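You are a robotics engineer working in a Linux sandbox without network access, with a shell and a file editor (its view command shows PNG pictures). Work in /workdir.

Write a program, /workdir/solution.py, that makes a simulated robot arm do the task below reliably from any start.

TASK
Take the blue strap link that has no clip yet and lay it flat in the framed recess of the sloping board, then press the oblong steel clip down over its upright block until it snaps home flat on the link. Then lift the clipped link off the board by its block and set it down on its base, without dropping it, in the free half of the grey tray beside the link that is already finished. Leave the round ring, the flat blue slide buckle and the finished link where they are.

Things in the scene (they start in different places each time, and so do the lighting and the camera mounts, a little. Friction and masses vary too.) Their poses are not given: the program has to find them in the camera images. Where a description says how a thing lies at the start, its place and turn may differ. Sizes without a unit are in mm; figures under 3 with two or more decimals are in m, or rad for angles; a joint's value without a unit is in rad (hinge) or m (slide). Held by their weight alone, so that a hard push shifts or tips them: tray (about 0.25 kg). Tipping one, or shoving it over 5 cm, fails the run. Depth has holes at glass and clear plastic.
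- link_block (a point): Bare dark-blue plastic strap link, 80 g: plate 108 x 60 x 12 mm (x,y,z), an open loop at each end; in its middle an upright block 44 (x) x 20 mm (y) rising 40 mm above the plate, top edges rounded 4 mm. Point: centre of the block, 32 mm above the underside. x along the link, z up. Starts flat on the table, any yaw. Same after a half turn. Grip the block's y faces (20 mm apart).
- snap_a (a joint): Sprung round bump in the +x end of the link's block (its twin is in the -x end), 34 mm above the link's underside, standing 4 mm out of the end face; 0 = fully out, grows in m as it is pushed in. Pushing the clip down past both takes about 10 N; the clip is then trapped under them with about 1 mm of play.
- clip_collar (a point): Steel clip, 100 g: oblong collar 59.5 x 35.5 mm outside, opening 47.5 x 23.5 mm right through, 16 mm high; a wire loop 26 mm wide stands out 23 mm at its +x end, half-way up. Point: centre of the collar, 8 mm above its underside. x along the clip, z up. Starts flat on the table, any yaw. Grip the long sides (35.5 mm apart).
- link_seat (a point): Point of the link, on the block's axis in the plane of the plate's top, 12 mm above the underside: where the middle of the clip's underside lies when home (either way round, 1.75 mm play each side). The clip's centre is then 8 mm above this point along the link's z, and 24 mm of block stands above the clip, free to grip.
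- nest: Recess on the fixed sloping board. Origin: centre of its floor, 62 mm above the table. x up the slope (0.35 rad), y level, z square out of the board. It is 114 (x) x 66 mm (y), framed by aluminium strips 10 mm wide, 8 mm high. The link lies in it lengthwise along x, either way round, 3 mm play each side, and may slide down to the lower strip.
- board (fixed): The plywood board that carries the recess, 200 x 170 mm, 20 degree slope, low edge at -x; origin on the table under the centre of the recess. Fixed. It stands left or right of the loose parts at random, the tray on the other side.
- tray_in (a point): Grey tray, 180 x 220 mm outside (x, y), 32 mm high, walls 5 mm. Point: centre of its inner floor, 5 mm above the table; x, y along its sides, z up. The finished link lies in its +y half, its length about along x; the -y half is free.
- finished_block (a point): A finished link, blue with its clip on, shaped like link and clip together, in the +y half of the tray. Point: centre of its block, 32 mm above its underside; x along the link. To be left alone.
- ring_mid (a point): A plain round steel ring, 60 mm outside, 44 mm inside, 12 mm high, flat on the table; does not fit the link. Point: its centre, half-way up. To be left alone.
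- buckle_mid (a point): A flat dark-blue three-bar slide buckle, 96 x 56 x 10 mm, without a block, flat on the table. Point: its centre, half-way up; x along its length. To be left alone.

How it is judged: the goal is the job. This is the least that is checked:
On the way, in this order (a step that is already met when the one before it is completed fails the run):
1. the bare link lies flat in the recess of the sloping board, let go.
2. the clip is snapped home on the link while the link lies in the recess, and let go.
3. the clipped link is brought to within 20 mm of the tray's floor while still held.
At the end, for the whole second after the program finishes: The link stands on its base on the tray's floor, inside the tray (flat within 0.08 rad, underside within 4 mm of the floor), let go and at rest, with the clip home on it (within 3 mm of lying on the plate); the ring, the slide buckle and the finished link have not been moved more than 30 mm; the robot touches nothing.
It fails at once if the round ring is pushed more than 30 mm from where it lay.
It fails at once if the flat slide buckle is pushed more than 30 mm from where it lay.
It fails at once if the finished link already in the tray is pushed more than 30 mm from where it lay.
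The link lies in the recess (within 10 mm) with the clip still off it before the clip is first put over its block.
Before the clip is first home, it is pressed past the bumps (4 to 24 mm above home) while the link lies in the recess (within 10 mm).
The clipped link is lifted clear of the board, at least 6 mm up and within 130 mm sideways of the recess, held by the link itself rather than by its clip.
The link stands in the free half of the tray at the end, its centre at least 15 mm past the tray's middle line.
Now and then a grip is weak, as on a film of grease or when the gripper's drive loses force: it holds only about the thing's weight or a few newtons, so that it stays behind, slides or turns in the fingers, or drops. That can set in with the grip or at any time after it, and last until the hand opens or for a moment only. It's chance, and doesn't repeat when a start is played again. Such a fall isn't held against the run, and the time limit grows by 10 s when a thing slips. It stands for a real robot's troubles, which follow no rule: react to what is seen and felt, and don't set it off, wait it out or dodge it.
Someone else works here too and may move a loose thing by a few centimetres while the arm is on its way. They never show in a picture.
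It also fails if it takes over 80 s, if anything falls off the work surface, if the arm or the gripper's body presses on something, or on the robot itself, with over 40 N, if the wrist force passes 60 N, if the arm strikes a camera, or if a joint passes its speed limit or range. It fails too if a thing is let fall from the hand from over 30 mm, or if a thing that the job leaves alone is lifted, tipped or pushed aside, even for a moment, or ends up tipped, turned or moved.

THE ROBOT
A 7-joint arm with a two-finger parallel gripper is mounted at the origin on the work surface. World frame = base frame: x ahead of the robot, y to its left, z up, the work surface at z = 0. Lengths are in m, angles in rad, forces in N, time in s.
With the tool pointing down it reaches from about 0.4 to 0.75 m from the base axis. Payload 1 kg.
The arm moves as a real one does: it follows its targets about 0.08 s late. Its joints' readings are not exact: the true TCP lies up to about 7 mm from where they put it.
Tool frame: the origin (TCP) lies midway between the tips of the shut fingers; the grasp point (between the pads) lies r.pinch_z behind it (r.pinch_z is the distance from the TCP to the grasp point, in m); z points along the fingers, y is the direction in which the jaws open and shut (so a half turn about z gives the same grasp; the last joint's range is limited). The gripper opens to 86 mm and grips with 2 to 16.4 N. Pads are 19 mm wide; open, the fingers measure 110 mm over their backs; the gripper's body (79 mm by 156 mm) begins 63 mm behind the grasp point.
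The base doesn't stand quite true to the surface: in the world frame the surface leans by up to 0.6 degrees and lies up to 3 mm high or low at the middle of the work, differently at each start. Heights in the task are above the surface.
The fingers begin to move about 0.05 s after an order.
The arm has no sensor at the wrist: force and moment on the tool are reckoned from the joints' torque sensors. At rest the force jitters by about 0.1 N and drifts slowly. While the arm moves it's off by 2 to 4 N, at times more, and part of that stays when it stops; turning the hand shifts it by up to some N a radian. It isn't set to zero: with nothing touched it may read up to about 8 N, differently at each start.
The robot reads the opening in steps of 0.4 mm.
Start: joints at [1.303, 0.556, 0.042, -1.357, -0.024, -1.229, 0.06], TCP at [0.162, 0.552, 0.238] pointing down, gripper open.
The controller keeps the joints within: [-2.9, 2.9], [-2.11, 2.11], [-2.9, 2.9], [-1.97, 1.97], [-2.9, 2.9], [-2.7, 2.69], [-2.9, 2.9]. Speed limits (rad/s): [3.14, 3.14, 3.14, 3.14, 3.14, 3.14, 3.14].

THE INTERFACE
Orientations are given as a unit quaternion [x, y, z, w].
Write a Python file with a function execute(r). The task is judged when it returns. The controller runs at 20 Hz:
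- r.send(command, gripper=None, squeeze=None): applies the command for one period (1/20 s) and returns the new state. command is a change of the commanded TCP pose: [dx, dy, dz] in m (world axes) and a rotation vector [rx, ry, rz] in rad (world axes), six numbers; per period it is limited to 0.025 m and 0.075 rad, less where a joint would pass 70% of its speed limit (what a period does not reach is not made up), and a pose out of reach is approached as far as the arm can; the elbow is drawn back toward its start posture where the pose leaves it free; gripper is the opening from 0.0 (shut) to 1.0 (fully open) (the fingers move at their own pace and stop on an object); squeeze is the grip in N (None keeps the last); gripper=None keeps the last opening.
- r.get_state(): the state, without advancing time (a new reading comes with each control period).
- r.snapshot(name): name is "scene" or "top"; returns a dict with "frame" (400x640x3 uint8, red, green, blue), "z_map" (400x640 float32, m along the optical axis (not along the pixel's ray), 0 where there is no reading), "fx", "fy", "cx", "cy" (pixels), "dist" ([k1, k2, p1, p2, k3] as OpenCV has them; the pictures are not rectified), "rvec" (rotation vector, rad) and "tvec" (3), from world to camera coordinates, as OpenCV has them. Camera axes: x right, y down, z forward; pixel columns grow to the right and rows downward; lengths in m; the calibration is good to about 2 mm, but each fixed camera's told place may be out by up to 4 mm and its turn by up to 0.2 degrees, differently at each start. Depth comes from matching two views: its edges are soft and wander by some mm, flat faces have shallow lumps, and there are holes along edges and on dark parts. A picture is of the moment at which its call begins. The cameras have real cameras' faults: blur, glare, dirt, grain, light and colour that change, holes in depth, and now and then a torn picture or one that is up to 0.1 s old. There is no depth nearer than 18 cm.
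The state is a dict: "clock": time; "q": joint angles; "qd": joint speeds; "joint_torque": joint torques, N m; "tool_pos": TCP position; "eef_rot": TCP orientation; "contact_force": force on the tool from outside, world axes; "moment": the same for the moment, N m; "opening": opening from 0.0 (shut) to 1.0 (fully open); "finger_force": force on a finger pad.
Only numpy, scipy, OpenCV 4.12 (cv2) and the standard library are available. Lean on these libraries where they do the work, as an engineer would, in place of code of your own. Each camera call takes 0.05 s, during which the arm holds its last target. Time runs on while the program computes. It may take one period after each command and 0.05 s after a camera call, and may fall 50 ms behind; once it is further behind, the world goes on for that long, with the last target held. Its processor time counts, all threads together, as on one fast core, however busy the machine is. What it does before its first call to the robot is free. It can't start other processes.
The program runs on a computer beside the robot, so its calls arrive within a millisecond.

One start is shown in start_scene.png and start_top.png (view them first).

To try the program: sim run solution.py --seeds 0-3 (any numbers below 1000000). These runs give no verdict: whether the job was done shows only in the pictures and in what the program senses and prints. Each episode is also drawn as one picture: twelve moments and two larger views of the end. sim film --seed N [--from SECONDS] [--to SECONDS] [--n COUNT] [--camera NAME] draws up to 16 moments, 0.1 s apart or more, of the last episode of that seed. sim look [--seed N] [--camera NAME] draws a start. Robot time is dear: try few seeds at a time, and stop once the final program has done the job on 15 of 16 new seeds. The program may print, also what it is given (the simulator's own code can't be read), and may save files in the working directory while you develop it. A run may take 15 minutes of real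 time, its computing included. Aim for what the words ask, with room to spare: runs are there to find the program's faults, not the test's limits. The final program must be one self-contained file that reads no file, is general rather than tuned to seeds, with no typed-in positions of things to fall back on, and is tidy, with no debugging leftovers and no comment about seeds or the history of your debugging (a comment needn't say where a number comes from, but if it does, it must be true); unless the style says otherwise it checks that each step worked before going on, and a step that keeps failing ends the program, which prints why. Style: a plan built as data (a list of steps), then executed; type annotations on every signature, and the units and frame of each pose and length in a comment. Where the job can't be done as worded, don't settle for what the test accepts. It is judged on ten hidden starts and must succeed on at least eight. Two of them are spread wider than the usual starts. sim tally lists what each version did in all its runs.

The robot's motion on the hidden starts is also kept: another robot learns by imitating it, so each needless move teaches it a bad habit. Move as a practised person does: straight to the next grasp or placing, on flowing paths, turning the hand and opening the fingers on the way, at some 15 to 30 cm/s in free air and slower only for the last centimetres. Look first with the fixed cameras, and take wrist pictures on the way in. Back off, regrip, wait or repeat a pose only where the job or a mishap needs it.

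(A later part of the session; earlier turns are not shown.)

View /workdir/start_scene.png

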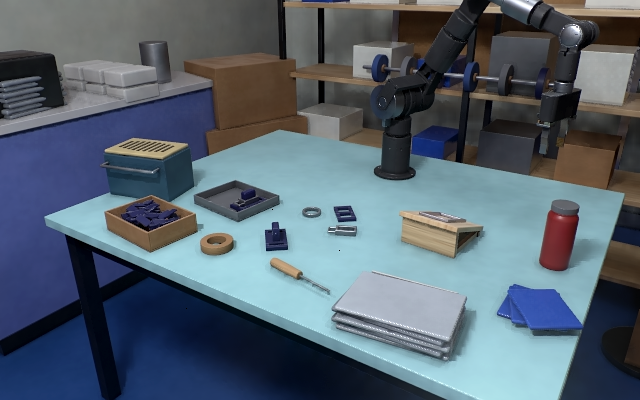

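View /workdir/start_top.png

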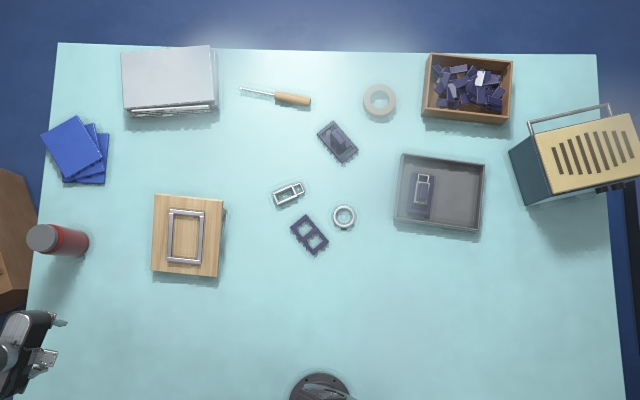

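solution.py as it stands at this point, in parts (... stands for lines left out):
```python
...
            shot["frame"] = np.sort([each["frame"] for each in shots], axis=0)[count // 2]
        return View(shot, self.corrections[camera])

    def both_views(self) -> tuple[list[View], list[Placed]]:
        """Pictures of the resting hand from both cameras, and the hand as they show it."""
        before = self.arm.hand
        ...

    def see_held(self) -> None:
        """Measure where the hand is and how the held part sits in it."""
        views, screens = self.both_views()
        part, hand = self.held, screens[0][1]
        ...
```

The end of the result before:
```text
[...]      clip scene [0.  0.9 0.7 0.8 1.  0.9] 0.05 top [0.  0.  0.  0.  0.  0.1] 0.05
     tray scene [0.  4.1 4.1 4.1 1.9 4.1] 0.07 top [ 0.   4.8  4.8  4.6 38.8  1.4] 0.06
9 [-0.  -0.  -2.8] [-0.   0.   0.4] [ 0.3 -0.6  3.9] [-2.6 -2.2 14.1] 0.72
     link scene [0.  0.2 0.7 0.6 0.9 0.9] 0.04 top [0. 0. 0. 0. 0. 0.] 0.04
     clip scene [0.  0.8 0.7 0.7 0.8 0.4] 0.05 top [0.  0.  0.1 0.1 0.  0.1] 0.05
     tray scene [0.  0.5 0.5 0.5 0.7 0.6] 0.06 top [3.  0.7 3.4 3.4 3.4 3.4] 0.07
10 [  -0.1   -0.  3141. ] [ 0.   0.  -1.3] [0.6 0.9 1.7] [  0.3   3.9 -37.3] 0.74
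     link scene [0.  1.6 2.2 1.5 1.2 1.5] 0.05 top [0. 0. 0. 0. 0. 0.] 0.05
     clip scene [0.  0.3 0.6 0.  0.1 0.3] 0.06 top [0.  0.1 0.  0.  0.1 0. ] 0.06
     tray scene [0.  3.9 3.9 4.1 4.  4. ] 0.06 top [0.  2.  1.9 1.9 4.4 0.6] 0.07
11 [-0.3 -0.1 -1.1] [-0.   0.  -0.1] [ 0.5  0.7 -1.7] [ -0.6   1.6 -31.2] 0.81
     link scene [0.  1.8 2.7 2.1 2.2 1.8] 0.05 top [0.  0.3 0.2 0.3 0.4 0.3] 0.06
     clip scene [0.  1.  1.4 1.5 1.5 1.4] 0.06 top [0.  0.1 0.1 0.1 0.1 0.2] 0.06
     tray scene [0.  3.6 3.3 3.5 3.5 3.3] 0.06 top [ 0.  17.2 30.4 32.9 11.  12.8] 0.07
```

```bash
cd /workdir; cat > dev/show.py <<'E'
import sys,pickle,glob; sys.path.insert(0,'/workdir')
from solution import *
import solution as S
I=np.eye(4); np.set_printoptions(precision=1,suppress=True,linewidth=220)
src=open('/workdir/dev/vis.py').read(); exec(src[src.index('FLIP'):])
def load(n): return pickle.load(open(sorted(glob.glob('/workdir/data/r_*%s*.pkl'%n))[-1],'rb'))
def fits(L,by=('both_views','see_held','seat_link'),pic=None,t0=0,t1=99):
    ims=[]
    for f in L['fits']:
        if not t0<=f['t']<=t1: continue
        nm=f['placed'][0][0]; w=f['where']@f['placed'][0][1]
        if by and f['by'] not in by: continue
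        print('%.2f'%f['t'],f['by'],nm,[L['shots'][i]['cam'][0] for i,_ in f['views']],'sup %.2f'%f['support'],'d',mm(f['where'],f['start']),'at',w[:3,3]*1000,'nest',mm(facing(w,L['nest']),L['nest']) if f['by'] in('see_held','seat_link') else 'off %s'%(f['off']*1000))
        if pic and pic(f):
            for i,c in f['views']:
                ims.append(draw(View(L['shots'][i]['shot'],c),[(getattr(S,n),f['where']@p) for n,p in f['placed']],*((90,4) if nm in('HAND','TRAY','NEST') else (60,6)),'%.1f %s %.2f'%(f['t'],f['by'],f['support'])))
    return ims
def trace(L,a,b,k=1):
    N=L['nest']
    for l,n in list(zip(L['log'],L['log'][1:]))[::k]:
        if a<=l['clock']<=b:
            h=shifted(hand_of(l),l['off']); aim=shifted(n['aim'],l['off'])
            print('%.2f'%l['clock'],'hand',mm(h,N),'err',mm(h,aim)[:3],'F',l['contact_force']@N[:3,:3],'gap %.1f ff %.1f'%(l['opening']*86,l['finger_force']))
if __name__=='__main__':
    L=load(sys.argv[1])
    if sys.argv[2]=='fits': sheet(fits(L,pic=lambda f:f['prior'][4]!=.08),6,'fit')
    elif sys.argv[2]=='all': sheet(fits(L,by=None,pic=lambda f:True,t0=float(sys.argv[3]),t1=float(sys.argv[4])),6,'fit')
    else: trace(L,float(sys.argv[3]),float(sys.argv[4]),int(sys.argv[5]) if len(sys.argv)>5 else 1)
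E
sim run dev/run.py --seeds 2-3
```

```text
seed 2: ran (25.59 s, 0.19 s of it while the program computed)
  peaks (forces smoothed over 0.04 s; joint_speed as a share of its limit): {'wrist_N': 14.7, 'joint_speed': 0.54}; upsets: ['link was moved 19 mm at 3.3 s']
  printed:
      0.5 s  done: survey the table
      5.0 s  done: grasp the link
    link stop 0.4386918203632961
    link in nest [-0.1 -0.1 -0.2 -1.6  0.3  1.8]
      9.3 s  done: lay the link in the recess
     12.4 s  done: grasp the clip
    clip stop 1.2808710813523652
     17.2 s  done: press the clip home
     17.8 s  done: grasp the clipped link
    tray stop -2.7509930661078
     23.6 s  done: set it down in the tray
     24.3 s  done: withdraw
    log 48_42_16502
seed 3: ran (19.69 s, 0.14 s of it while the program computed)
  peaks (forces smoothed over 0.04 s; joint_speed as a share of its limit): {'wrist_N': 19.7, 'joint_speed': 0.62}; upsets: ['link was moved 25 mm at 2.7 s']
  printed:
      0.4 s  done: survey the table
      3.8 s  could not grasp the link: the hand ran into something
      5.4 s  done: grasp the link
    link stop 1.5414170616766254
    link in nest [ 0.9  0.9  0.7  3.3 -1.  -2.6]
      8.8 s  done: lay the link in the recess
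      9.0 s  could not grasp the clip: the hand ran into something
      9.1 s  could not grasp the clip: the hand ran into something
     11.1 s  could not grasp the clip: the hand ran into something
     12.8 s  done: grasp the clip
    clip stop 0.7869107591566421
     17.4 s  done: press the clip home
     18.0 s  done: grasp the clipped link
     18.4 s  could not set it down in the tray: the hand ran into something
    Giving up: 'set it down in the tray' failed 1 times, last because the hand ran into something.
    log 42_-33_16479
seed 2 drawn, picture: /workdir/pics/film_16_2.png
seed 3 drawn, picture: /workdir/pics/film_16_3.png
2 run
```

View /workdir/pics/film_16_2.png

```bash
cd /workdir; python3 dev/show.py 16502 trace 6.8 9.6 2;  python3 dev/show.py 16502 trace 14.5 18.6; echo; python3 dev/show.py 16479 trace 3.2 4.0;python3 dev/show.py 16479 trace 8.3 9.3; python3 dev/show.py 16479 trace 10.7 11.2; python3 dev/show.py 16479 trace 17.9 19; python3 dev/show.py 16502 fits;  python3 dev/show.py 16479 fits
```

View /workdir/pics/fit.png

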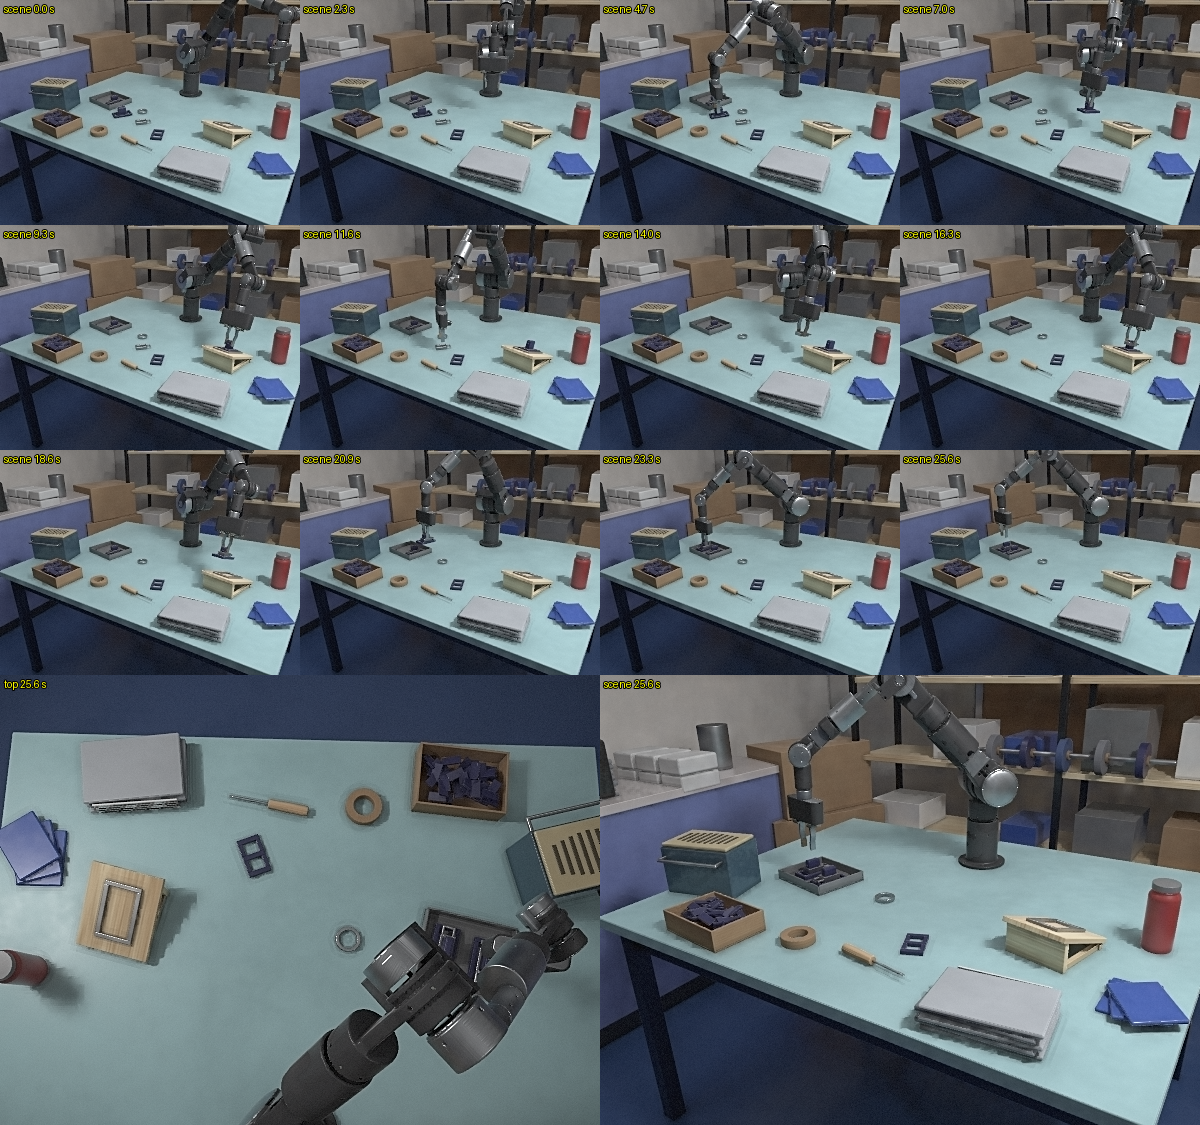

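```text
6.89 hand [  84.6 -230.6   39.1  -21.7  117.4 -123. ] err [  5.5 -19.1  -2.2] F [-3.1 -2.3 -2.1] gap 20.1 ff 16.3
6.99 hand [  78.2 -203.7   44.7  -13.6   93.4 -101.7] err [  7.3 -17.1  -1.4] F [-2.2 -1.9 -0.8] gap 20.1 ff 16.3
7.09 hand [  69.5 -178.3   49.5   -8.4   74.8  -82.4] err [  7.1 -16.8  -1.6] F [-2.7 -2.4 -1.3] gap 20.1 ff 16.3
7.19 hand [  59.6 -154.5   53.9   -8.4   60.8  -64.3] err [  5.9 -18.2  -2.4] F [-3.6 -1.9 -0.9] gap 20.1 ff 16.3
7.29 hand [  51.3 -128.9   59.    -4.3   44.7  -47.8] err [  6.2 -17.7  -2.3] F [-2.8 -2.5 -1.9] gap 20.1 ff 16.3
7.39 hand [  42.2 -104.1   63.8   -2.4   32.2  -33.4] err [  5.8 -17.9  -2.5] F [-2.6 -1.3 -2.6] gap 20.1 ff 16.3
7.49 hand [ 33.6 -79.8  68.5  -1.7  21.2 -22.1] err [  5.8 -18.7  -2.8] F [-3.8 -1.7 -1.3] gap 20.1 ff 16.3
7.59 hand [ 27.6 -56.6  73.7  -1.    8.7 -15.3] err [  7.8 -18.   -0.8] F [-1.5 -1.6 -1.1] gap 20.1 ff 16.3
7.69 hand [ 20.5 -34.7  76.1   1.    3.   -9.6] err [  7.1 -14.7   1.5] F [-3.1 -2.4 -2.1] gap 20.1 ff 16.3
7.79 hand [ 12.4 -16.6  74.5   1.9   2.4  -4.2] err [  3.9 -10.2   4.1] F [-3.9 -0.5 -2.3] gap 20.1 ff 16.3
7.89 hand [ 9.4 -4.8 68.9  2.5 -1.1 -2.2] err [ 3.  -4.4  6.8] F [-2.2 -1.4 -1.2] gap 20.1 ff 16.3
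7.99 hand [ 5.  -2.  58.6 -5.4  1.   2.2] err [-1.3 -2.   2.5] F [-2.7 -2.  -1.7] gap 20.1 ff 16.3
8.09 hand [ 4.2 -0.2 53.1 -3.6  0.8  3.5] err [-2.1 -0.2 -0.5] F [-3.3 -0.8 -1.2] gap 20.1 ff 16.3
8.29 hand [ 8.3  4.6 49.2  0.1 -3.1  0.2] err [1.1 2.8 1. ] F [-3.5 -1.9 -1.8] gap 20.1 ff 16.3
8.39 hand [ 6.6  4.7 47.2  5.7 -5.7  3.3] err [-0.6  5.6  2.5] F [-2.5 -0.7 -1.1] gap 20.1 ff 16.3
8.49 hand [ 6.8 -3.2 41.8 -7.2 -3.4 -0.5] err [-0.4 -2.3 -1.7] F [-2.2 -3.1 -2.8] gap 20.1 ff 16.3
8.59 hand [ 9.  -1.9 41.3 -2.7 -6.9 -1.6] err [ 1.8 -1.  -2. ] F [-2.2 -2.5 -2.5] gap 20.1 ff 16.3
8.69 hand [ 5.   0.4 40.7 -1.1 -3.4  2.8] err [-2.2  1.3 -1.7] F [-3.5 -2.2 -1.8] gap 20.1 ff 16.3
8.79 hand [ 6.1 -0.5 39.4 -1.2 -4.   1.4] err [-1.2  0.4  0.5] F [-2.3 -2.9 -2.3] gap 20.1 ff 16.3
8.89 hand [ 8.4 -1.6 36.3 -1.4 -5.6 -2. ] err [ 1.2 -0.7  1.4] F [-2.1 -1.8 -1.7] gap 20.1 ff 16.3
8.99 hand [ 6.8 -0.8 32.6 -2.4 -4.7 -0.2] err [-0.5  0.1 -0.4] F [-2.5 -1.7  2.6] gap 20.1 ff 16.4
9.09 hand [ 7.  -0.4 32.5 -1.  -5.1 -0.3] err [-0.3  0.5 -0.1] F [-4.5 -2.3  8.1] gap 20.1 ff 16.4
9.29 hand [ 6.4  0.1 31.2  1.4 -6.5  2.3] err [ 0.   1.4 -1.7] F [-2.1 -1.6 -0.1] gap 24.0 ff 0.0
9.39 hand [ 6.7 -3.  29.8 -3.9 -5.  -0.9] err [ 0.3 -1.6 -4.9] F [-2.4 -2.3 -0.2] gap 39.8 ff 0.0
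9.49 hand [ 4.8 -3.7 30.7 -8.6 -2.3  0.9] err [ -1.6  -2.4 -11.2] F [-3.1 -2.5 -0.9] gap 56.0 ff 0.0
9.59 hand [ 6.1 -4.7 41.  -9.5 -2.  -1.9] err [ -0.2  -3.3 -16.3] F [-2.4 -1.1 -1.5] gap 59.6 ff 0.0
14.54 hand [ 11.1 -24.5  85.4  -0.5   2.2  -9. ] err [  6.7 -13.2  -0.2] F [-3.1 -2.4 -1.4] gap 35.9 ff 16.2
14.59 hand [  8.2 -16.9  86.5   1.3   0.2  -6. ] err [  6.2 -11.1   2.2] F [-2.1 -0.6 -0.6] gap 35.9 ff 16.2
14.64 hand [ 4.6 -9.3 86.1  3.9 -0.7 -2. ] err [ 4.4 -7.6  5.2] F [-1.9 -1.6 -1.2] gap 35.9 ff 16.2
14.69 hand [ 1.4 -2.7 83.4  6.4 -1.3  2. ] err [ 2.1 -2.8  7.1] F [-3.1 -1.2 -1.5] gap 35.9 ff 16.2
14.74 hand [-0.9 -0.3 78.3  2.6 -0.5  4.5] err [ 0.1 -0.9  6.1] F [-3.7 -0.  -1.4] gap 35.9 ff 16.2
14.79 hand [-1.7 -1.7 72.1 -4.6  0.   4.9] err [-0.7 -2.4  2.9] F [-4.1 -2.2 -2.2] gap 35.9 ff 16.2
14.84 hand [-1.5 -2.9 67.6 -8.4  0.3  4. ] err [-0.6 -3.6 -0.3] F [-3.6 -3.4 -2.8] gap 35.9 ff 16.2
14.89 hand [-0.3 -1.4 66.2 -4.3 -1.9  3.7] err [ 0.6 -2.1 -0.5] F [-2.4 -1.7 -2.1] gap 35.9 ff 16.2
14.94 hand [ 0.5  0.  66.5  0.  -3.9  3.8] err [ 1.5 -0.7  0.1] F [-2.3 -1.5 -1.9] gap 35.9 ff 16.2
15.09 hand [-2.5  1.1 64.8  0.  -2.3  4.1] err [ 0.3 -0.2  0.2] F [-4.3 -1.2 -1.2] gap 35.9 ff 16.2
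15.14 hand [-1.6  1.8 64.8  2.3 -3.6  4. ] err [0.4 1.2 1.7] F [-3.5 -1.4 -0.3] gap 35.9 ff 16.2
15.19 hand [-0.7  2.2 63.6  3.9 -4.6  3.6] err [0.6 2.3 1.9] F [-3.9 -1.4 -0.5] gap 35.9 ff 16.2
15.24 hand [ 0.2  1.2 61.7  2.4 -4.7  2.3] err [1.2 1.7 1.5] F [-2.8 -1.6 -1.5] gap 35.9 ff 16.2
15.29 hand [ 1.5  0.8 60.2  2.3 -5.6  1. ] err [2.5 1.2 1.5] F [-2.9 -1.6 -2. ] gap 35.9 ff 16.2
15.34 hand [ 2.4  1.2 59.3  4.  -6.9  0.9] err [3.4 1.6 1.2] F [-2.1 -0.5 -1.5] gap 35.9 ff 16.2
15.39 hand [ 1.9  0.8 58.3  3.3 -6.3  1.7] err [2.9 1.2 0.5] F [-1.7 -0.8 -0.9] gap 35.9 ff 16.2
15.44 hand [ 0.6 -0.2 57.3  0.9 -4.5  2.7] err [ 1.6  0.2 -0.3] F [-2.2 -1.  -0.8] gap 35.9 ff 16.2
15.49 hand [-0.4 -0.6 56.6 -0.3 -3.3  3.8] err [ 0.6 -0.2 -0.9] F [-2.4 -0.8  0.2] gap 35.9 ff 16.2
15.54 hand [-0.4 -0.5 56.5  0.3 -3.4  4.4] err [ 0.7  0.  -0.2] F [-2.9 -0.9  0.2] gap 35.9 ff 16.2
15.59 hand [ 0.5  0.2 56.4  2.2 -4.9  4.5] err [1.5 0.6 1.2] F [-3.  -0.8  0.4] gap 35.9 ff 16.2
15.64 hand [ 1.   0.4 55.4  3.  -5.6  3.5] err [2.1 0.8 1.7] F [-2.7 -0.8  0.1] gap 35.9 ff 16.2
15.69 hand [ 0.9 -0.5 53.4  0.9 -4.9  3. ] err [ 1.9 -0.1  1.2] F [-2.4 -1.5 -0.8] gap 35.9 ff 16.2
15.74 hand [ 0.1 -1.6 51.3 -1.7 -3.4  3.1] err [ 1.1 -1.1  0.6] F [-3.2 -2.2 -1.4] gap 35.9 ff 16.2
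15.79 hand [-0.4 -1.5 49.5 -1.7 -3.   3.7] err [ 0.6 -1.1  0.3] F [-4.  -1.6 -1.1] gap 35.9 ff 16.2
15.84 hand [-0.4 -0.8 48.  -0.2 -3.4  4.3] err [ 0.6 -0.3  0.3] F [-3.9 -0.7 -1. ] gap 35.9 ff 16.2
15.89 hand [-0.2 -0.4 46.6  0.7 -3.9  4.3] err [0.8 0.1 0.4] F [-3.2 -0.3 -0.5] gap 35.9 ff 16.2
15.94 hand [ 0.1 -0.7 45.2 -0.  -3.9  3.8] err [ 1.  -0.3  0.5] F [-3.5 -0.9 -0.6] gap 35.9 ff 16.2
15.99 hand [ 0.3 -1.1 43.6 -0.4 -4.1  3.3] err [ 1.3 -0.6  0.7] F [-2.7 -1.2  0.4] gap 35.9 ff 16.2
16.04 hand [ 0.4 -1.3 42.  -0.7 -4.   3.2] err [ 1.4 -0.8  0.8] F [-3.1 -1.6  0.9] gap 35.9 ff 16.2
16.09 hand [ 0.4 -1.1 41.  -1.  -4.6  4.1] err [ 1.4 -0.6  1.5] F [-3.3 -2.5  5.8] gap 35.9 ff 16.2
16.14 hand [ 0.6 -0.5 40.2  0.6 -5.2  4. ] err [1.6 0.  2.6] F [-3.4 -2.9  6.2] gap 35.9 ff 16.3
16.19 hand [ 0.5  0.3 38.4  2.6 -5.2  5.2] err [1.5 0.8 2.5] F [-2.  -1.3  4.2] gap 35.9 ff 16.2
16.24 hand [ 0.1  0.2 35.8  2.4 -4.3  3.7] err [1.  0.6 1.7] F [-1.7 -2.   0.5] gap 35.9 ff 16.2
16.29 hand [ 0.1 -0.1 33.6  1.9 -4.1  3.3] err [1.1 0.4 1.1] F [-1.6 -1.4  0.3] gap 35.9 ff 16.2
16.34 hand [ 0.1 -0.5 31.7  0.7 -4.   3.4] err [ 1.1 -0.1  1. ] F [-2.6 -1.5  0.7] gap 35.9 ff 16.3
16.39 hand [ 0.1 -0.9 29.8 -0.1 -3.9  3.7] err [ 1.  -0.4  0.9] F [-2.6 -1.9  0.2] gap 35.9 ff 16.2
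16.44 hand [ 0.1 -1.1 27.9 -0.6 -3.8  3.6] err [ 1.  -0.6  0.7] F [-2.2 -0.5  0.1] gap 35.9 ff 16.2
16.49 hand [ 0.1 -1.2 26.  -0.8 -3.7  3.5] err [ 1.  -0.7  0.6] F [-1.6 -1.5  0.7] gap 35.9 ff 16.2
16.54 hand [ 0.1 -1.3 24.2 -0.9 -3.7  3.4] err [ 1.  -0.8  0.6] F [-1.7 -1.7  0.8] gap 35.9 ff 16.2
16.59 hand [ 0.  -1.2 22.4 -0.7 -3.6  3.4] err [ 1.  -0.8  0.5] F [-2.5 -0.9 -1. ] gap 35.9 ff 16.2
16.64 hand [-0.  -1.6 20.1 -1.5 -3.4  4.2] err [ 0.9 -1.1 -0.1] F [-2.4 -1.4 -2.2] gap 35.9 ff 16.2
16.69 hand [-0.2 -2.1 18.2 -2.8 -2.6  2.8] err [ 0.7 -1.7 -1.1] F [-2.5 -2.2 -2.1] gap 35.9 ff 16.2
16.74 hand [-0.5 -2.3 16.8 -3.4 -2.2  2.9] err [ 0.4 -1.8 -1.6] F [-2.8 -2.8 -2.1] gap 35.9 ff 16.2
16.79 hand [-0.5 -1.6 16.1 -1.9 -2.8  3.7] err [ 0.4 -1.2 -1.5] F [-2.8 -2.7 -2.3] gap 35.9 ff 16.2
16.84 hand [-0.4 -1.3 15.8 -1.2 -3.3  4. ] err [ 0.6 -0.8 -1.1] F [-3.7 -3.   2. ] gap 35.9 ff 17.0
16.89 hand [-0.4 -1.3 15.8 -1.2 -3.4  4. ] err [ 0.5 -0.8 -0.4] F [-3.7 -3.5  1.6] gap 35.9 ff 16.7
16.94 hand [-0.4 -1.3 15.8 -1.5 -3.5  3.8] err [ 0.6 -0.8  0.4] F [-4.1 -3.9  5.6] gap 35.9 ff 17.0
16.99 hand [-0.4 -1.3 15.7 -1.7 -3.6  3.8] err [ 0.6 -0.8  1.1] F [-4.6 -4.7  8.8] gap 35.9 ff 17.3
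17.04 hand [-0.4 -1.3 15.7 -2.  -3.8  3.9] err [ 0.5 -0.8  1.8] F [-5.1 -5.4 11.4] gap 35.9 ff 17.6
17.09 hand [-0.4 -1.2 15.7 -2.3 -4.1  4.1] err [ 0.5 -0.8  0. ] F [-5.2 -5.9 13.4] gap 35.9 ff 17.7
17.14 hand [-0.4 -1.3 15.7 -2.2 -4.   4. ] err [ 0.5 -0.8 -0. ] F [-5.5 -5.5 13.1] gap 35.9 ff 17.7
17.19 hand [-0.4  0.6 15.7  2.6 -4.4  3.4] err [0.6 1.1 0. ] F [-5.2 -1.6 10.4] gap 39.8 ff 5.8
17.24 hand [-0.5  3.2 16.   8.8 -5.8  6.7] err [0.5 3.7 0.3] F [-2.8  0.2  8. ] gap 44.9 ff 4.6
17.29 hand [-0.5  4.2 16.  11.3 -5.7  5.8] err [ 0.7  4.6 -0.7] F [-3.6  1.8  7.2] gap 47.0 ff 4.3
17.34 hand [-0.4  3.7 16.  10.  -5.8  6.4] err [ 1.3  3.8 -3.6] F [-3.3  1.7  7.8] gap 47.7 ff 4.2
17.39 hand [-0.5  2.  15.9  5.1 -5.   6.9] err [ 1.9  1.9 -8.1] F [-2.   1.7  3.8] gap 47.7 ff 2.6
17.44 hand [-1.3 -3.9 16.  -9.7 -1.1  4.2] err [  1.8  -4.3 -11.7] F [-3.2 -2.2 -3. ] gap 48.1 ff 0.0
17.49 hand [ -1.   -8.2  18.4 -18.9   0.4   1.9] err [  2.5  -8.7 -11.8] F [-2.1 -4.4 -3.3] gap 48.1 ff 0.0
17.54 hand [ 0.4 -4.3 24.2 -8.7 -3.4  1.9] err [ 4.1 -5.  -7.2] F [-2.2 -1.5 -0.8] gap 48.1 ff 0.0
17.59 hand [-0.6  0.  30.   1.8 -5.2  4.4] err [ 3.3 -0.7 -2. ] F [-0.9 -1.5  0.1] gap 48.1 ff 0.0
17.64 hand [-3.5  1.2 32.3  2.9 -2.3  5.9] err [0.4 0.5 0.3] F [-2.7 -1.6 -0. ] gap 48.1 ff 0.0
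17.69 hand [-5.3  0.5 31.2 -0.1  0.5  6.4] err [-1.4 -0.2 -0.8] F [-2.4 -1.3 -0.4] gap 44.1 ff 0.0
17.74 hand [-4.5 -2.2 30.9 -6.   1.1  4.6] err [-0.6 -2.9 -1.1] F [-3.3 -3.2  0.8] gap 36.6 ff 0.8
17.79 hand [-2.9 -2.2 31.3 -5.7 -0.5  2.3] err [ 1.  -2.9 -0.7] F [-3.4 -5.   4.6] gap 28.4 ff 3.0
17.84 hand [-3.1 -2.  31.6 -4.7 -1.3  3.2] err [ 0.8 -2.6 -0.4] F [-2.2 -2.7  5.7] gap 20.1 ff 18.5
17.89 hand [-3.1 -1.6 31.6 -4.9 -1.2  4.1] err [ 0.5 -2.3 -2.1] F [-2.4 -4.1  6.2] gap 20.1 ff 17.9
17.94 hand [-3.  -1.6 31.6 -3.9 -1.1  3.9] err [ 0.1 -2.3 -4.4] F [-2.1 -3.2  1.7] gap 20.1 ff 17.7
17.99 hand [-3.1 -1.7 32.  -3.2 -0.2  1.6] err [-0.8 -2.4 -8.9] F [-2.1 -1.4 -4.1] gap 20.1 ff 17.2
18.04 hand [-3.1 -2.9 34.6 -7.1  1.8  1. ] err [ -2.   -3.6 -13.2] F [-2.1 -2.2 -4.8] gap 20.1 ff 17.3
18.09 hand [ -2.8  -3.8  41.2 -10.5   3.7   2. ] err [ -3.3  -4.5 -15.4] F [-3.9 -2.5 -3.8] gap 20.1 ff 17.4
18.14 hand [-1.4 -1.9 51.1 -6.1  2.6  3.5] err [ -4.   -1.9 -16.3] F [-2.9 -2.3 -3.6] gap 20.1 ff 17.4
18.19 hand [ 0.8  1.  62.9  1.7  0.4  4.8] err [ -4.    2.8 -15.8] F [-2.8  0.2 -1.7] gap 20.1 ff 17.4
18.24 hand [ 3.3  1.1 74.7  5.5 -0.2  5. ] err [ -3.7   5.9 -13.7] F [-2.7  0.8 -1.6] gap 20.1 ff 17.4
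18.29 hand [ 6.1 -1.9 85.3  4.6  0.3  4. ] err [ -3.1   7.2 -11.1] F [-3.9 -1.3 -2.6] gap 20.1 ff 17.4
18.34 hand [ 9.5 -5.3 94.6  5.3  0.2  2.6] err [-1.7  9.4 -7.8] F [-2.9 -1.7 -2.9] gap 20.1 ff 17.4
18.39 hand [ 12.4  -7.8 102.5  11.   -1.2   4. ] err [-0.7 13.6 -3.7] F [-1.8 -0.8 -1.8] gap 20.1 ff 17.4
18.44 hand [ 11.6 -11.8 108.   14.4   1.6   8.3] err [-3.2 17.8  0.1] F [-2.9 -1.  -0.6] gap 20.1 ff 17.4
18.49 hand [  9.1 -18.5 110.5  13.1   7.7  13.2] err [-7.4 21.2  2.7] F [-4.2 -0.1 -2. ] gap 20.1 ff 17.4
18.54 hand [  8.9 -28.3 110.1  10.9  11.8  15.3] err [-9.5 23.6  3.2] F [-5.2 -0.2 -2.8] gap 20.1 ff 17.4
18.59 hand [ 12.6 -41.  108.5   8.1  12.6  13.8] err [-7.8 24.1  2.8] F [-4.3  0.1 -2.9] gap 20.1 ff 17.4

3.29 hand [165.2 306.6  11.8  39.8 346.6 283.6] err [-8.  10.   3.6] F [ 2.6 -5.5 -2.6] gap 59.9 ff 0.0
3.34 hand [166.2 302.5  10.2  47.1 359.  271.8] err [-12.1  17.9   5.7] F [-6.4  0.5  2.5] gap 59.9 ff 0.0
3.39 hand [181.  296.2   1.6  46.8 341.2 261.9] err [-1.8 19.4  7.5] F [ 4.1  0.7 -0.1] gap 59.9 ff 0.0
3.44 hand [186.7 283.6  -6.1  41.9 340.6 241.9] err [-0.9 15.4  8.7] F [ 1.7 -1.1  0.2] gap 59.9 ff 0.0
3.49 hand [187.7 268.9 -12.7  33.5 346.1 220.8] err [-4.2  8.4 10.4] F [ 2.3 -2.9  0.5] gap 59.9 ff 0.0
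3.54 hand [187.  257.9 -19.7  28.8 352.9 203. ] err [-8.4  6.  17.3] F [-0.5 -2.8  1.8] gap 59.9 ff 0.0
3.64 hand [187.1 250.5 -40.8  30.2 354.8 185.2] err [-4.5  2.  13.2] F [ 0.5 -2.8 -2.1] gap 59.9 ff 0.0
3.69 hand [185.6 250.9 -48.4  31.5 356.3 182.7] err [-3.7  3.3 15.3] F [-2.9 -1.3  2.7] gap 59.9 ff 0.0
3.74 hand [189.2 250.3 -61.7  29.1 342.2 182.4] err [ 3.9  1.5 12.7] F [ 6.7  0.3 -0.1] gap 59.9 ff 0.0
3.79 hand [181.4 249.6 -71.6  32.4 355.4 177.5] err [ -0.1   1.5 -12. ] F [-0.4 -1.6 -3.2] gap 59.9 ff 0.0
3.84 hand [176.2 248.7 -72.1  34.9 369.3 173.7] err [ -4.9   1.4 -16.8] F [-3.1 -0.2 -4.1] gap 59.9 ff 0.0
3.94 hand [190.3 245.4 -58.6  22.5 343.8 179.1] err [ 3.  -3.3 -9. ] F [ 4.5 -2.2  0.8] gap 59.9 ff 0.0
8.34 hand [ 5.9  1.2 34.6 -0.7  0.7 -2.9] err [-0.3 -0.2  1.3] F [ 0.3 -2.6 -0.3] gap 20.1 ff 16.4
8.39 hand [ 5.2  0.9 32.6 -0.8  1.6 -4.2] err [-1.  -0.5  1.3] F [ 0.2 -2.9 -0.6] gap 20.1 ff 16.4
8.44 hand [ 5.4  1.8 30.2  1.   1.7 -2.7] err [-0.8  0.3  1. ] F [-0.1 -1.8 -0.5] gap 20.1 ff 16.4
8.49 hand [ 6.   2.3 28.1  2.   1.4 -1.5] err [-0.1  0.9 -0.2] F [-0.6 -2.6 10.9] gap 20.1 ff 16.4
8.54 hand [ 6.   2.1 28.1  3.1  0.9 -2.5] err [-0.1  0.7 -0. ] F [ 0.1  0.4 10. ] gap 20.1 ff 16.5
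8.69 hand [ 4.5  2.1 27.   3.2  1.2 -2.3] err [-0.2  0.7 -0.1] F [-0.9  1.4 13.6] gap 20.1 ff 16.5
8.74 hand [ 5.4  0.6 25.7 -2.1 -0.7 -0.9] err [ 0.8 -0.8 -1.4] F [-0.5 -0.3 -0. ] gap 24.0 ff 0.0
8.79 hand [ 5.4  1.1 25.2 -1.2 -0.5 -0.4] err [ 0.8 -0.3 -1.9] F [ 0.2 -0.7 -0.2] gap 31.2 ff 0.0
8.84 hand [ 5.2  1.3 25.5 -0.9 -0.1 -0.7] err [ 0.4 -0.1 -3.4] F [-0.2 -0.5  0.1] gap 39.8 ff 0.0
8.89 hand [ 5.5  1.2 25.4  0.3 -0.3 -0.7] err [ 0.6 -0.2 -5.8] F [ 1.1 -1.6 -0.4] gap 48.8 ff 0.0
8.94 hand [ 4.1  4.1 25.7  8.1  2.9 -0.9] err [ -1.1   2.7 -10.3] F [ 0.5 -0.9 -1.2] gap 56.0 ff 0.0
8.99 hand [ 4.9  5.8 28.3 11.6  2.1 -0.8] err [-0.3  4.4  2.5] F [ 0.2  0.4 -0.2] gap 58.5 ff 0.0
9.04 hand [ 8.6  1.5 29.3 -2.5 -4.9  2.5] err [3.3 0.  1.8] F [ 1.4 -2.3  1.5] gap 59.6 ff 0.0
9.09 hand [ 8.3  1.2 26.7 -1.1 -3.9  1.2] err [ 3.  -0.2 -2.5] F [ 1.3 -2.  -1.7] gap 59.9 ff 0.0
9.14 hand [ 5.6  3.2 27.9  3.7  0.3 -0.7] err [ 0.2  1.8 -3.1] F [-1.7 -0.1  0.9] gap 59.9 ff 0.0
9.19 hand [ 8.2  0.4 29.  -2.5 -3.7  1.9] err [ 2.6 -1.  -4.4] F [ 1.7 -3.1  0.9] gap 59.9 ff 0.0
9.24 hand [ 6.3  2.1 29.2  2.7  0.3  0.6] err [ 0.5  0.7 -9. ] F [ 1.2 -2.5 -0.2] gap 59.9 ff 0.0
9.29 hand [ 3.2  5.2 32.5 11.6  6.5 -2.1] err [ -3.    3.8 -12.8] F [-1.5  0.7 -1.6] gap 59.9 ff 0.0
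10.74 hand [ 172.3  229.1  -14.9 -110.4  216.8 -616.7] err [  1.5 -20.1   5.1] F [ 1.9 -5.3  0.4] gap 59.9 ff 0.0
10.79 hand [ 181.4  241.7  -21.6 -113.5  226.5 -645.6] err [  2.3 -16.9   3.9] F [ 1.1 -1.9  0. ] gap 59.9 ff 0.0
10.84 hand [ 187.3  254.4  -26.8 -117.   240.3 -672.8] err [  0.3 -15.8   3.4] F [ 0.5 -1.   0.3] gap 59.9 ff 0.0
10.89 hand [ 192.1  263.4  -30.5 -125.   255.  -708. ] err [  0.6 -25.1   5.2] F [-1.4 -1.5 -0.4] gap 59.9 ff 0.0
10.99 hand [ 209.5  280.   -41.7 -133.7  262.3 -758.9] err [  5.7 -18.9   3.5] F [ 5.1 -2.7 -2.9] gap 59.9 ff 0.0
11.04 hand [ 209.3  289.1  -42.8 -146.   290.8 -793.8] err [  1.5 -25.7   4.9] F [-7.  -4.3  3.9] gap 59.9 ff 0.0
11.09 hand [ 224.3  299.5  -50.5 -146.4  283.7 -814.3] err [ 5.  -6.3 -2.5] F [ 4.2 -3.6 -0.3] gap 59.9 ff 0.0
11.14 hand [ 227.2  312.2  -55.3 -139.6  292.3 -813. ] err [-1.5  5.4 -8.6] F [ 2.4 -0.6 -3.9] gap 59.9 ff 0.0
17.94 hand [-4.6  1.1 30.8  5.   1.5  2.8] err [-0.2  2.  -1.2] F [0.5 1.5 7.6] gap 28.4 ff 3.7
17.99 hand [-4.6 -0.9 31.1  0.2  0.8  1. ] err [-0.3  0.1 -0.9] F [-0.3 -3.9  9.9] gap 20.1 ff 29.1
18.04 hand [-4.6 -1.  31.1  0.6  0.1 -0.3] err [-0.6 -0.  -2.6] F [ 1.6 -2.1  9.9] gap 20.1 ff 35.8
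18.09 hand [-4.6 -0.7 31.3  0.2  0.5  0.6] err [-1.1  0.3 -4.7] F [ 0.9 -3.   2.8] gap 20.1 ff 31.4
18.14 hand [-4.7  1.5 31.8  5.6  2.   0.3] err [-2.1  2.4 -9.1] F [ 2.4 -3.9 -3. ] gap 20.1 ff 31.4
18.19 hand [-4.5  4.7 34.7 13.2  5.1  1.6] err [ -3.3   5.6 -13. ] F [ 1.7 -2.5 -3.9] gap 20.1 ff 25.9
18.24 hand [-4.1  4.2 41.5 12.5  6.2  2.4] err [ -4.6   5.1 -15. ] F [ 0.5 -1.2 -2.7] gap 20.1 ff 23.5
18.29 hand [-2.4  1.6 51.1  6.2  4.9  1.3] err [ -5.3   2.  -16.2] F [ 0.3 -1.7 -2.9] gap 20.1 ff 23.5
18.34 hand [ 0.4 -0.4 61.9  1.1  3.1 -0.2] err [ -5.2  -1.3 -17.3] F [ 1.1 -2.9 -2.9] gap 20.1 ff 23.5
4.64 both_views HAND ['s', 't'] sup 0.71 d [ 0.3  3.3  0.5 -0.  -0.   0. ] at [ 549.5 -197.7   38.7] nest off [0. 0. 0.]
8.19 both_views HAND ['s', 't'] sup 0.65 d [ 1.  -0.1  2.9 -0.   0.  -0. ] at [476.2 433.3 116.2] nest off [ 5.3 -3.5 10.9]
8.19 see_held LINK ['s', 't'] sup 0.58 d [-1.   0.9  1.4 -0.   3.9  1.4] at [480.4 433.2  83.4] nest [-0.9  5.2 17.9 -2.   2.9  4.2]
8.19 see_held LINK ['s', 't'] sup 0.59 d [ 1.3 -0.1  1.   0.  15.4  1. ] at [480.2 433.9  83.8] nest [-1.1  5.8 18.3 -2.  14.4  3.8]
9.19 both_views HAND ['s', 't'] sup 0.67 d [-0.9 -0.5  0.3 -0.  -0.  -0. ] at [480.3 426.9  99.8] nest off [8.3 0.3 8.4]
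9.19 see_held LINK ['s', 't'] sup 0.62 d [ 1.1 -0.  -0.8 -0.   2.   0.6] at [485.9 426.5  66.7] nest [-0.1 -0.1 -0.2 -1.2  0.7  1.7]
9.19 see_held LINK ['s', 't'] sup 0.63 d [0.8 0.1 0.5 0.  6.7 0.6] at [485.9 426.6  66.7] nest [-0.1  0.  -0.2 -1.2  5.4  1.7]
12.14 both_views HAND ['s', 't'] sup 0.70 d [-0.8 -0.4  0.2  0.   0.  -0. ] at [565.3 -26.6   8.6] nest off [7.3 0.1 8.3]
12.14 seat_link LINK ['s', 't'] sup 0.57 d [-0.9 -0.8 -0.  -0.   0.   4.5] at [482.5 428.1  65.6] nest [-3.9  0.7 -0.  -0.   0.   4.5]
15.04 both_views HAND ['s', 't'] sup 0.63 d [-0.7  1.  -1.   0.   0.   0. ] at [462.8 433.3 127.8] nest off [ 8.5 -1.8 10. ]
15.04 see_held CLIP ['s', 't'] sup 0.53 d [ 0.   1.2  0.9 -0.   1.8  0.1] at [461.1 434.9 124.5] nest [-4.7  2.3 63.1  0.5 -1.9  4. ]
15.04 see_held CLIP ['s', 't'] sup 0.47 d [-1.   0.2 -0.1  0.  91.7  0. ] at [462.9 435.  124.3] nest [ -3.3   2.9  62.2   0.6 -72.1   3.9]
5.09 both_views HAND ['s', 't'] sup 0.71 d [-0.   1.8  0.1 -0.  -0.   0. ] at [612.9 -77.5  28.6] nest off [0. 0. 0.]
7.69 both_views HAND ['s', 't'] sup 0.61 d [-1.5 -0.6  0.4 -0.   0.  -0. ] at [ 407.3 -334.8  102.1] nest off [ 5.6 -4.5  6.1]
7.69 see_held LINK ['s', 't'] sup 0.69 d [-2.4 -1.4  1.1  0.   0.  -0.5] at [ 410.8 -336.    75. ] nest [-7.3 -4.8 21.6 -0.5  1.4 -1.4]
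7.69 see_held LINK ['s', 't'] sup 0.71 d [-0.3 -0.6 -1.  -0.  -3.5 -0. ] at [ 410.6 -336.7   75. ] nest [-7.6 -5.5 21.7 -0.5 -2.1 -0.9]
8.64 both_views HAND ['s', 't'] sup 0.62 d [ 1.5  1.5  2.   0.  -0.  -0. ] at [ 419.6 -328.7   84.2] nest off [ 1.5 -8.3  4.9]
8.64 see_held LINK ['s', 't'] sup 0.54 d [ 2.5  0.1  0.3  0.  -2.2  0.1] at [ 425.5 -329.5   58.3] nest [ 0.9  0.9  0.7  3.1 -1.2 -2.8]
8.64 see_held LINK ['s', 't'] sup 0.59 d [ 3.   0.2  0.6  0.  -9.2  0.1] at [ 426.1 -329.4   58.8] nest [ 1.6  1.   1.   3.1 -8.2 -2.8]
12.54 both_views HAND ['s', 't'] sup 0.71 d [-0.7 -1.3  2.8  0.  -0.   0. ] at [682.9  41.8   7. ] nest off [ 0.4 -8.4  3.4]
12.54 seat_link LINK ['s', 't'] sup 0.62 d [ 0.1 -1.  -0.   0.   0.   3.4] at [ 421.  -331.6   55.8] nest [-4.4 -1.   0.   0.   0.   3.4]
15.44 both_views HAND ['s', 't'] sup 0.59 d [ 1.1  1.7 -0.3  0.  -0.  -0. ] at [ 396.6 -333.9  116. ] nest off [ 4.4 -6.   6.3]
15.44 see_held CLIP ['s', 't'] sup 0.42 d [-0.4 -0.3  0.5  0.   2.3  0.4] at [ 396.2 -334.2  113. ] nest [-7.6 -2.4 62.3  0.6  1.1  2.8]
15.44 see_held CLIP ['s', 't'] sup 0.43 d [ -0.3  -0.3   1.1  -0.  100.2   0.4] at [ 395.7 -334.2  113.5] nest [-7.8 -2.3 63.   0.5 19.1  2.8]
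```

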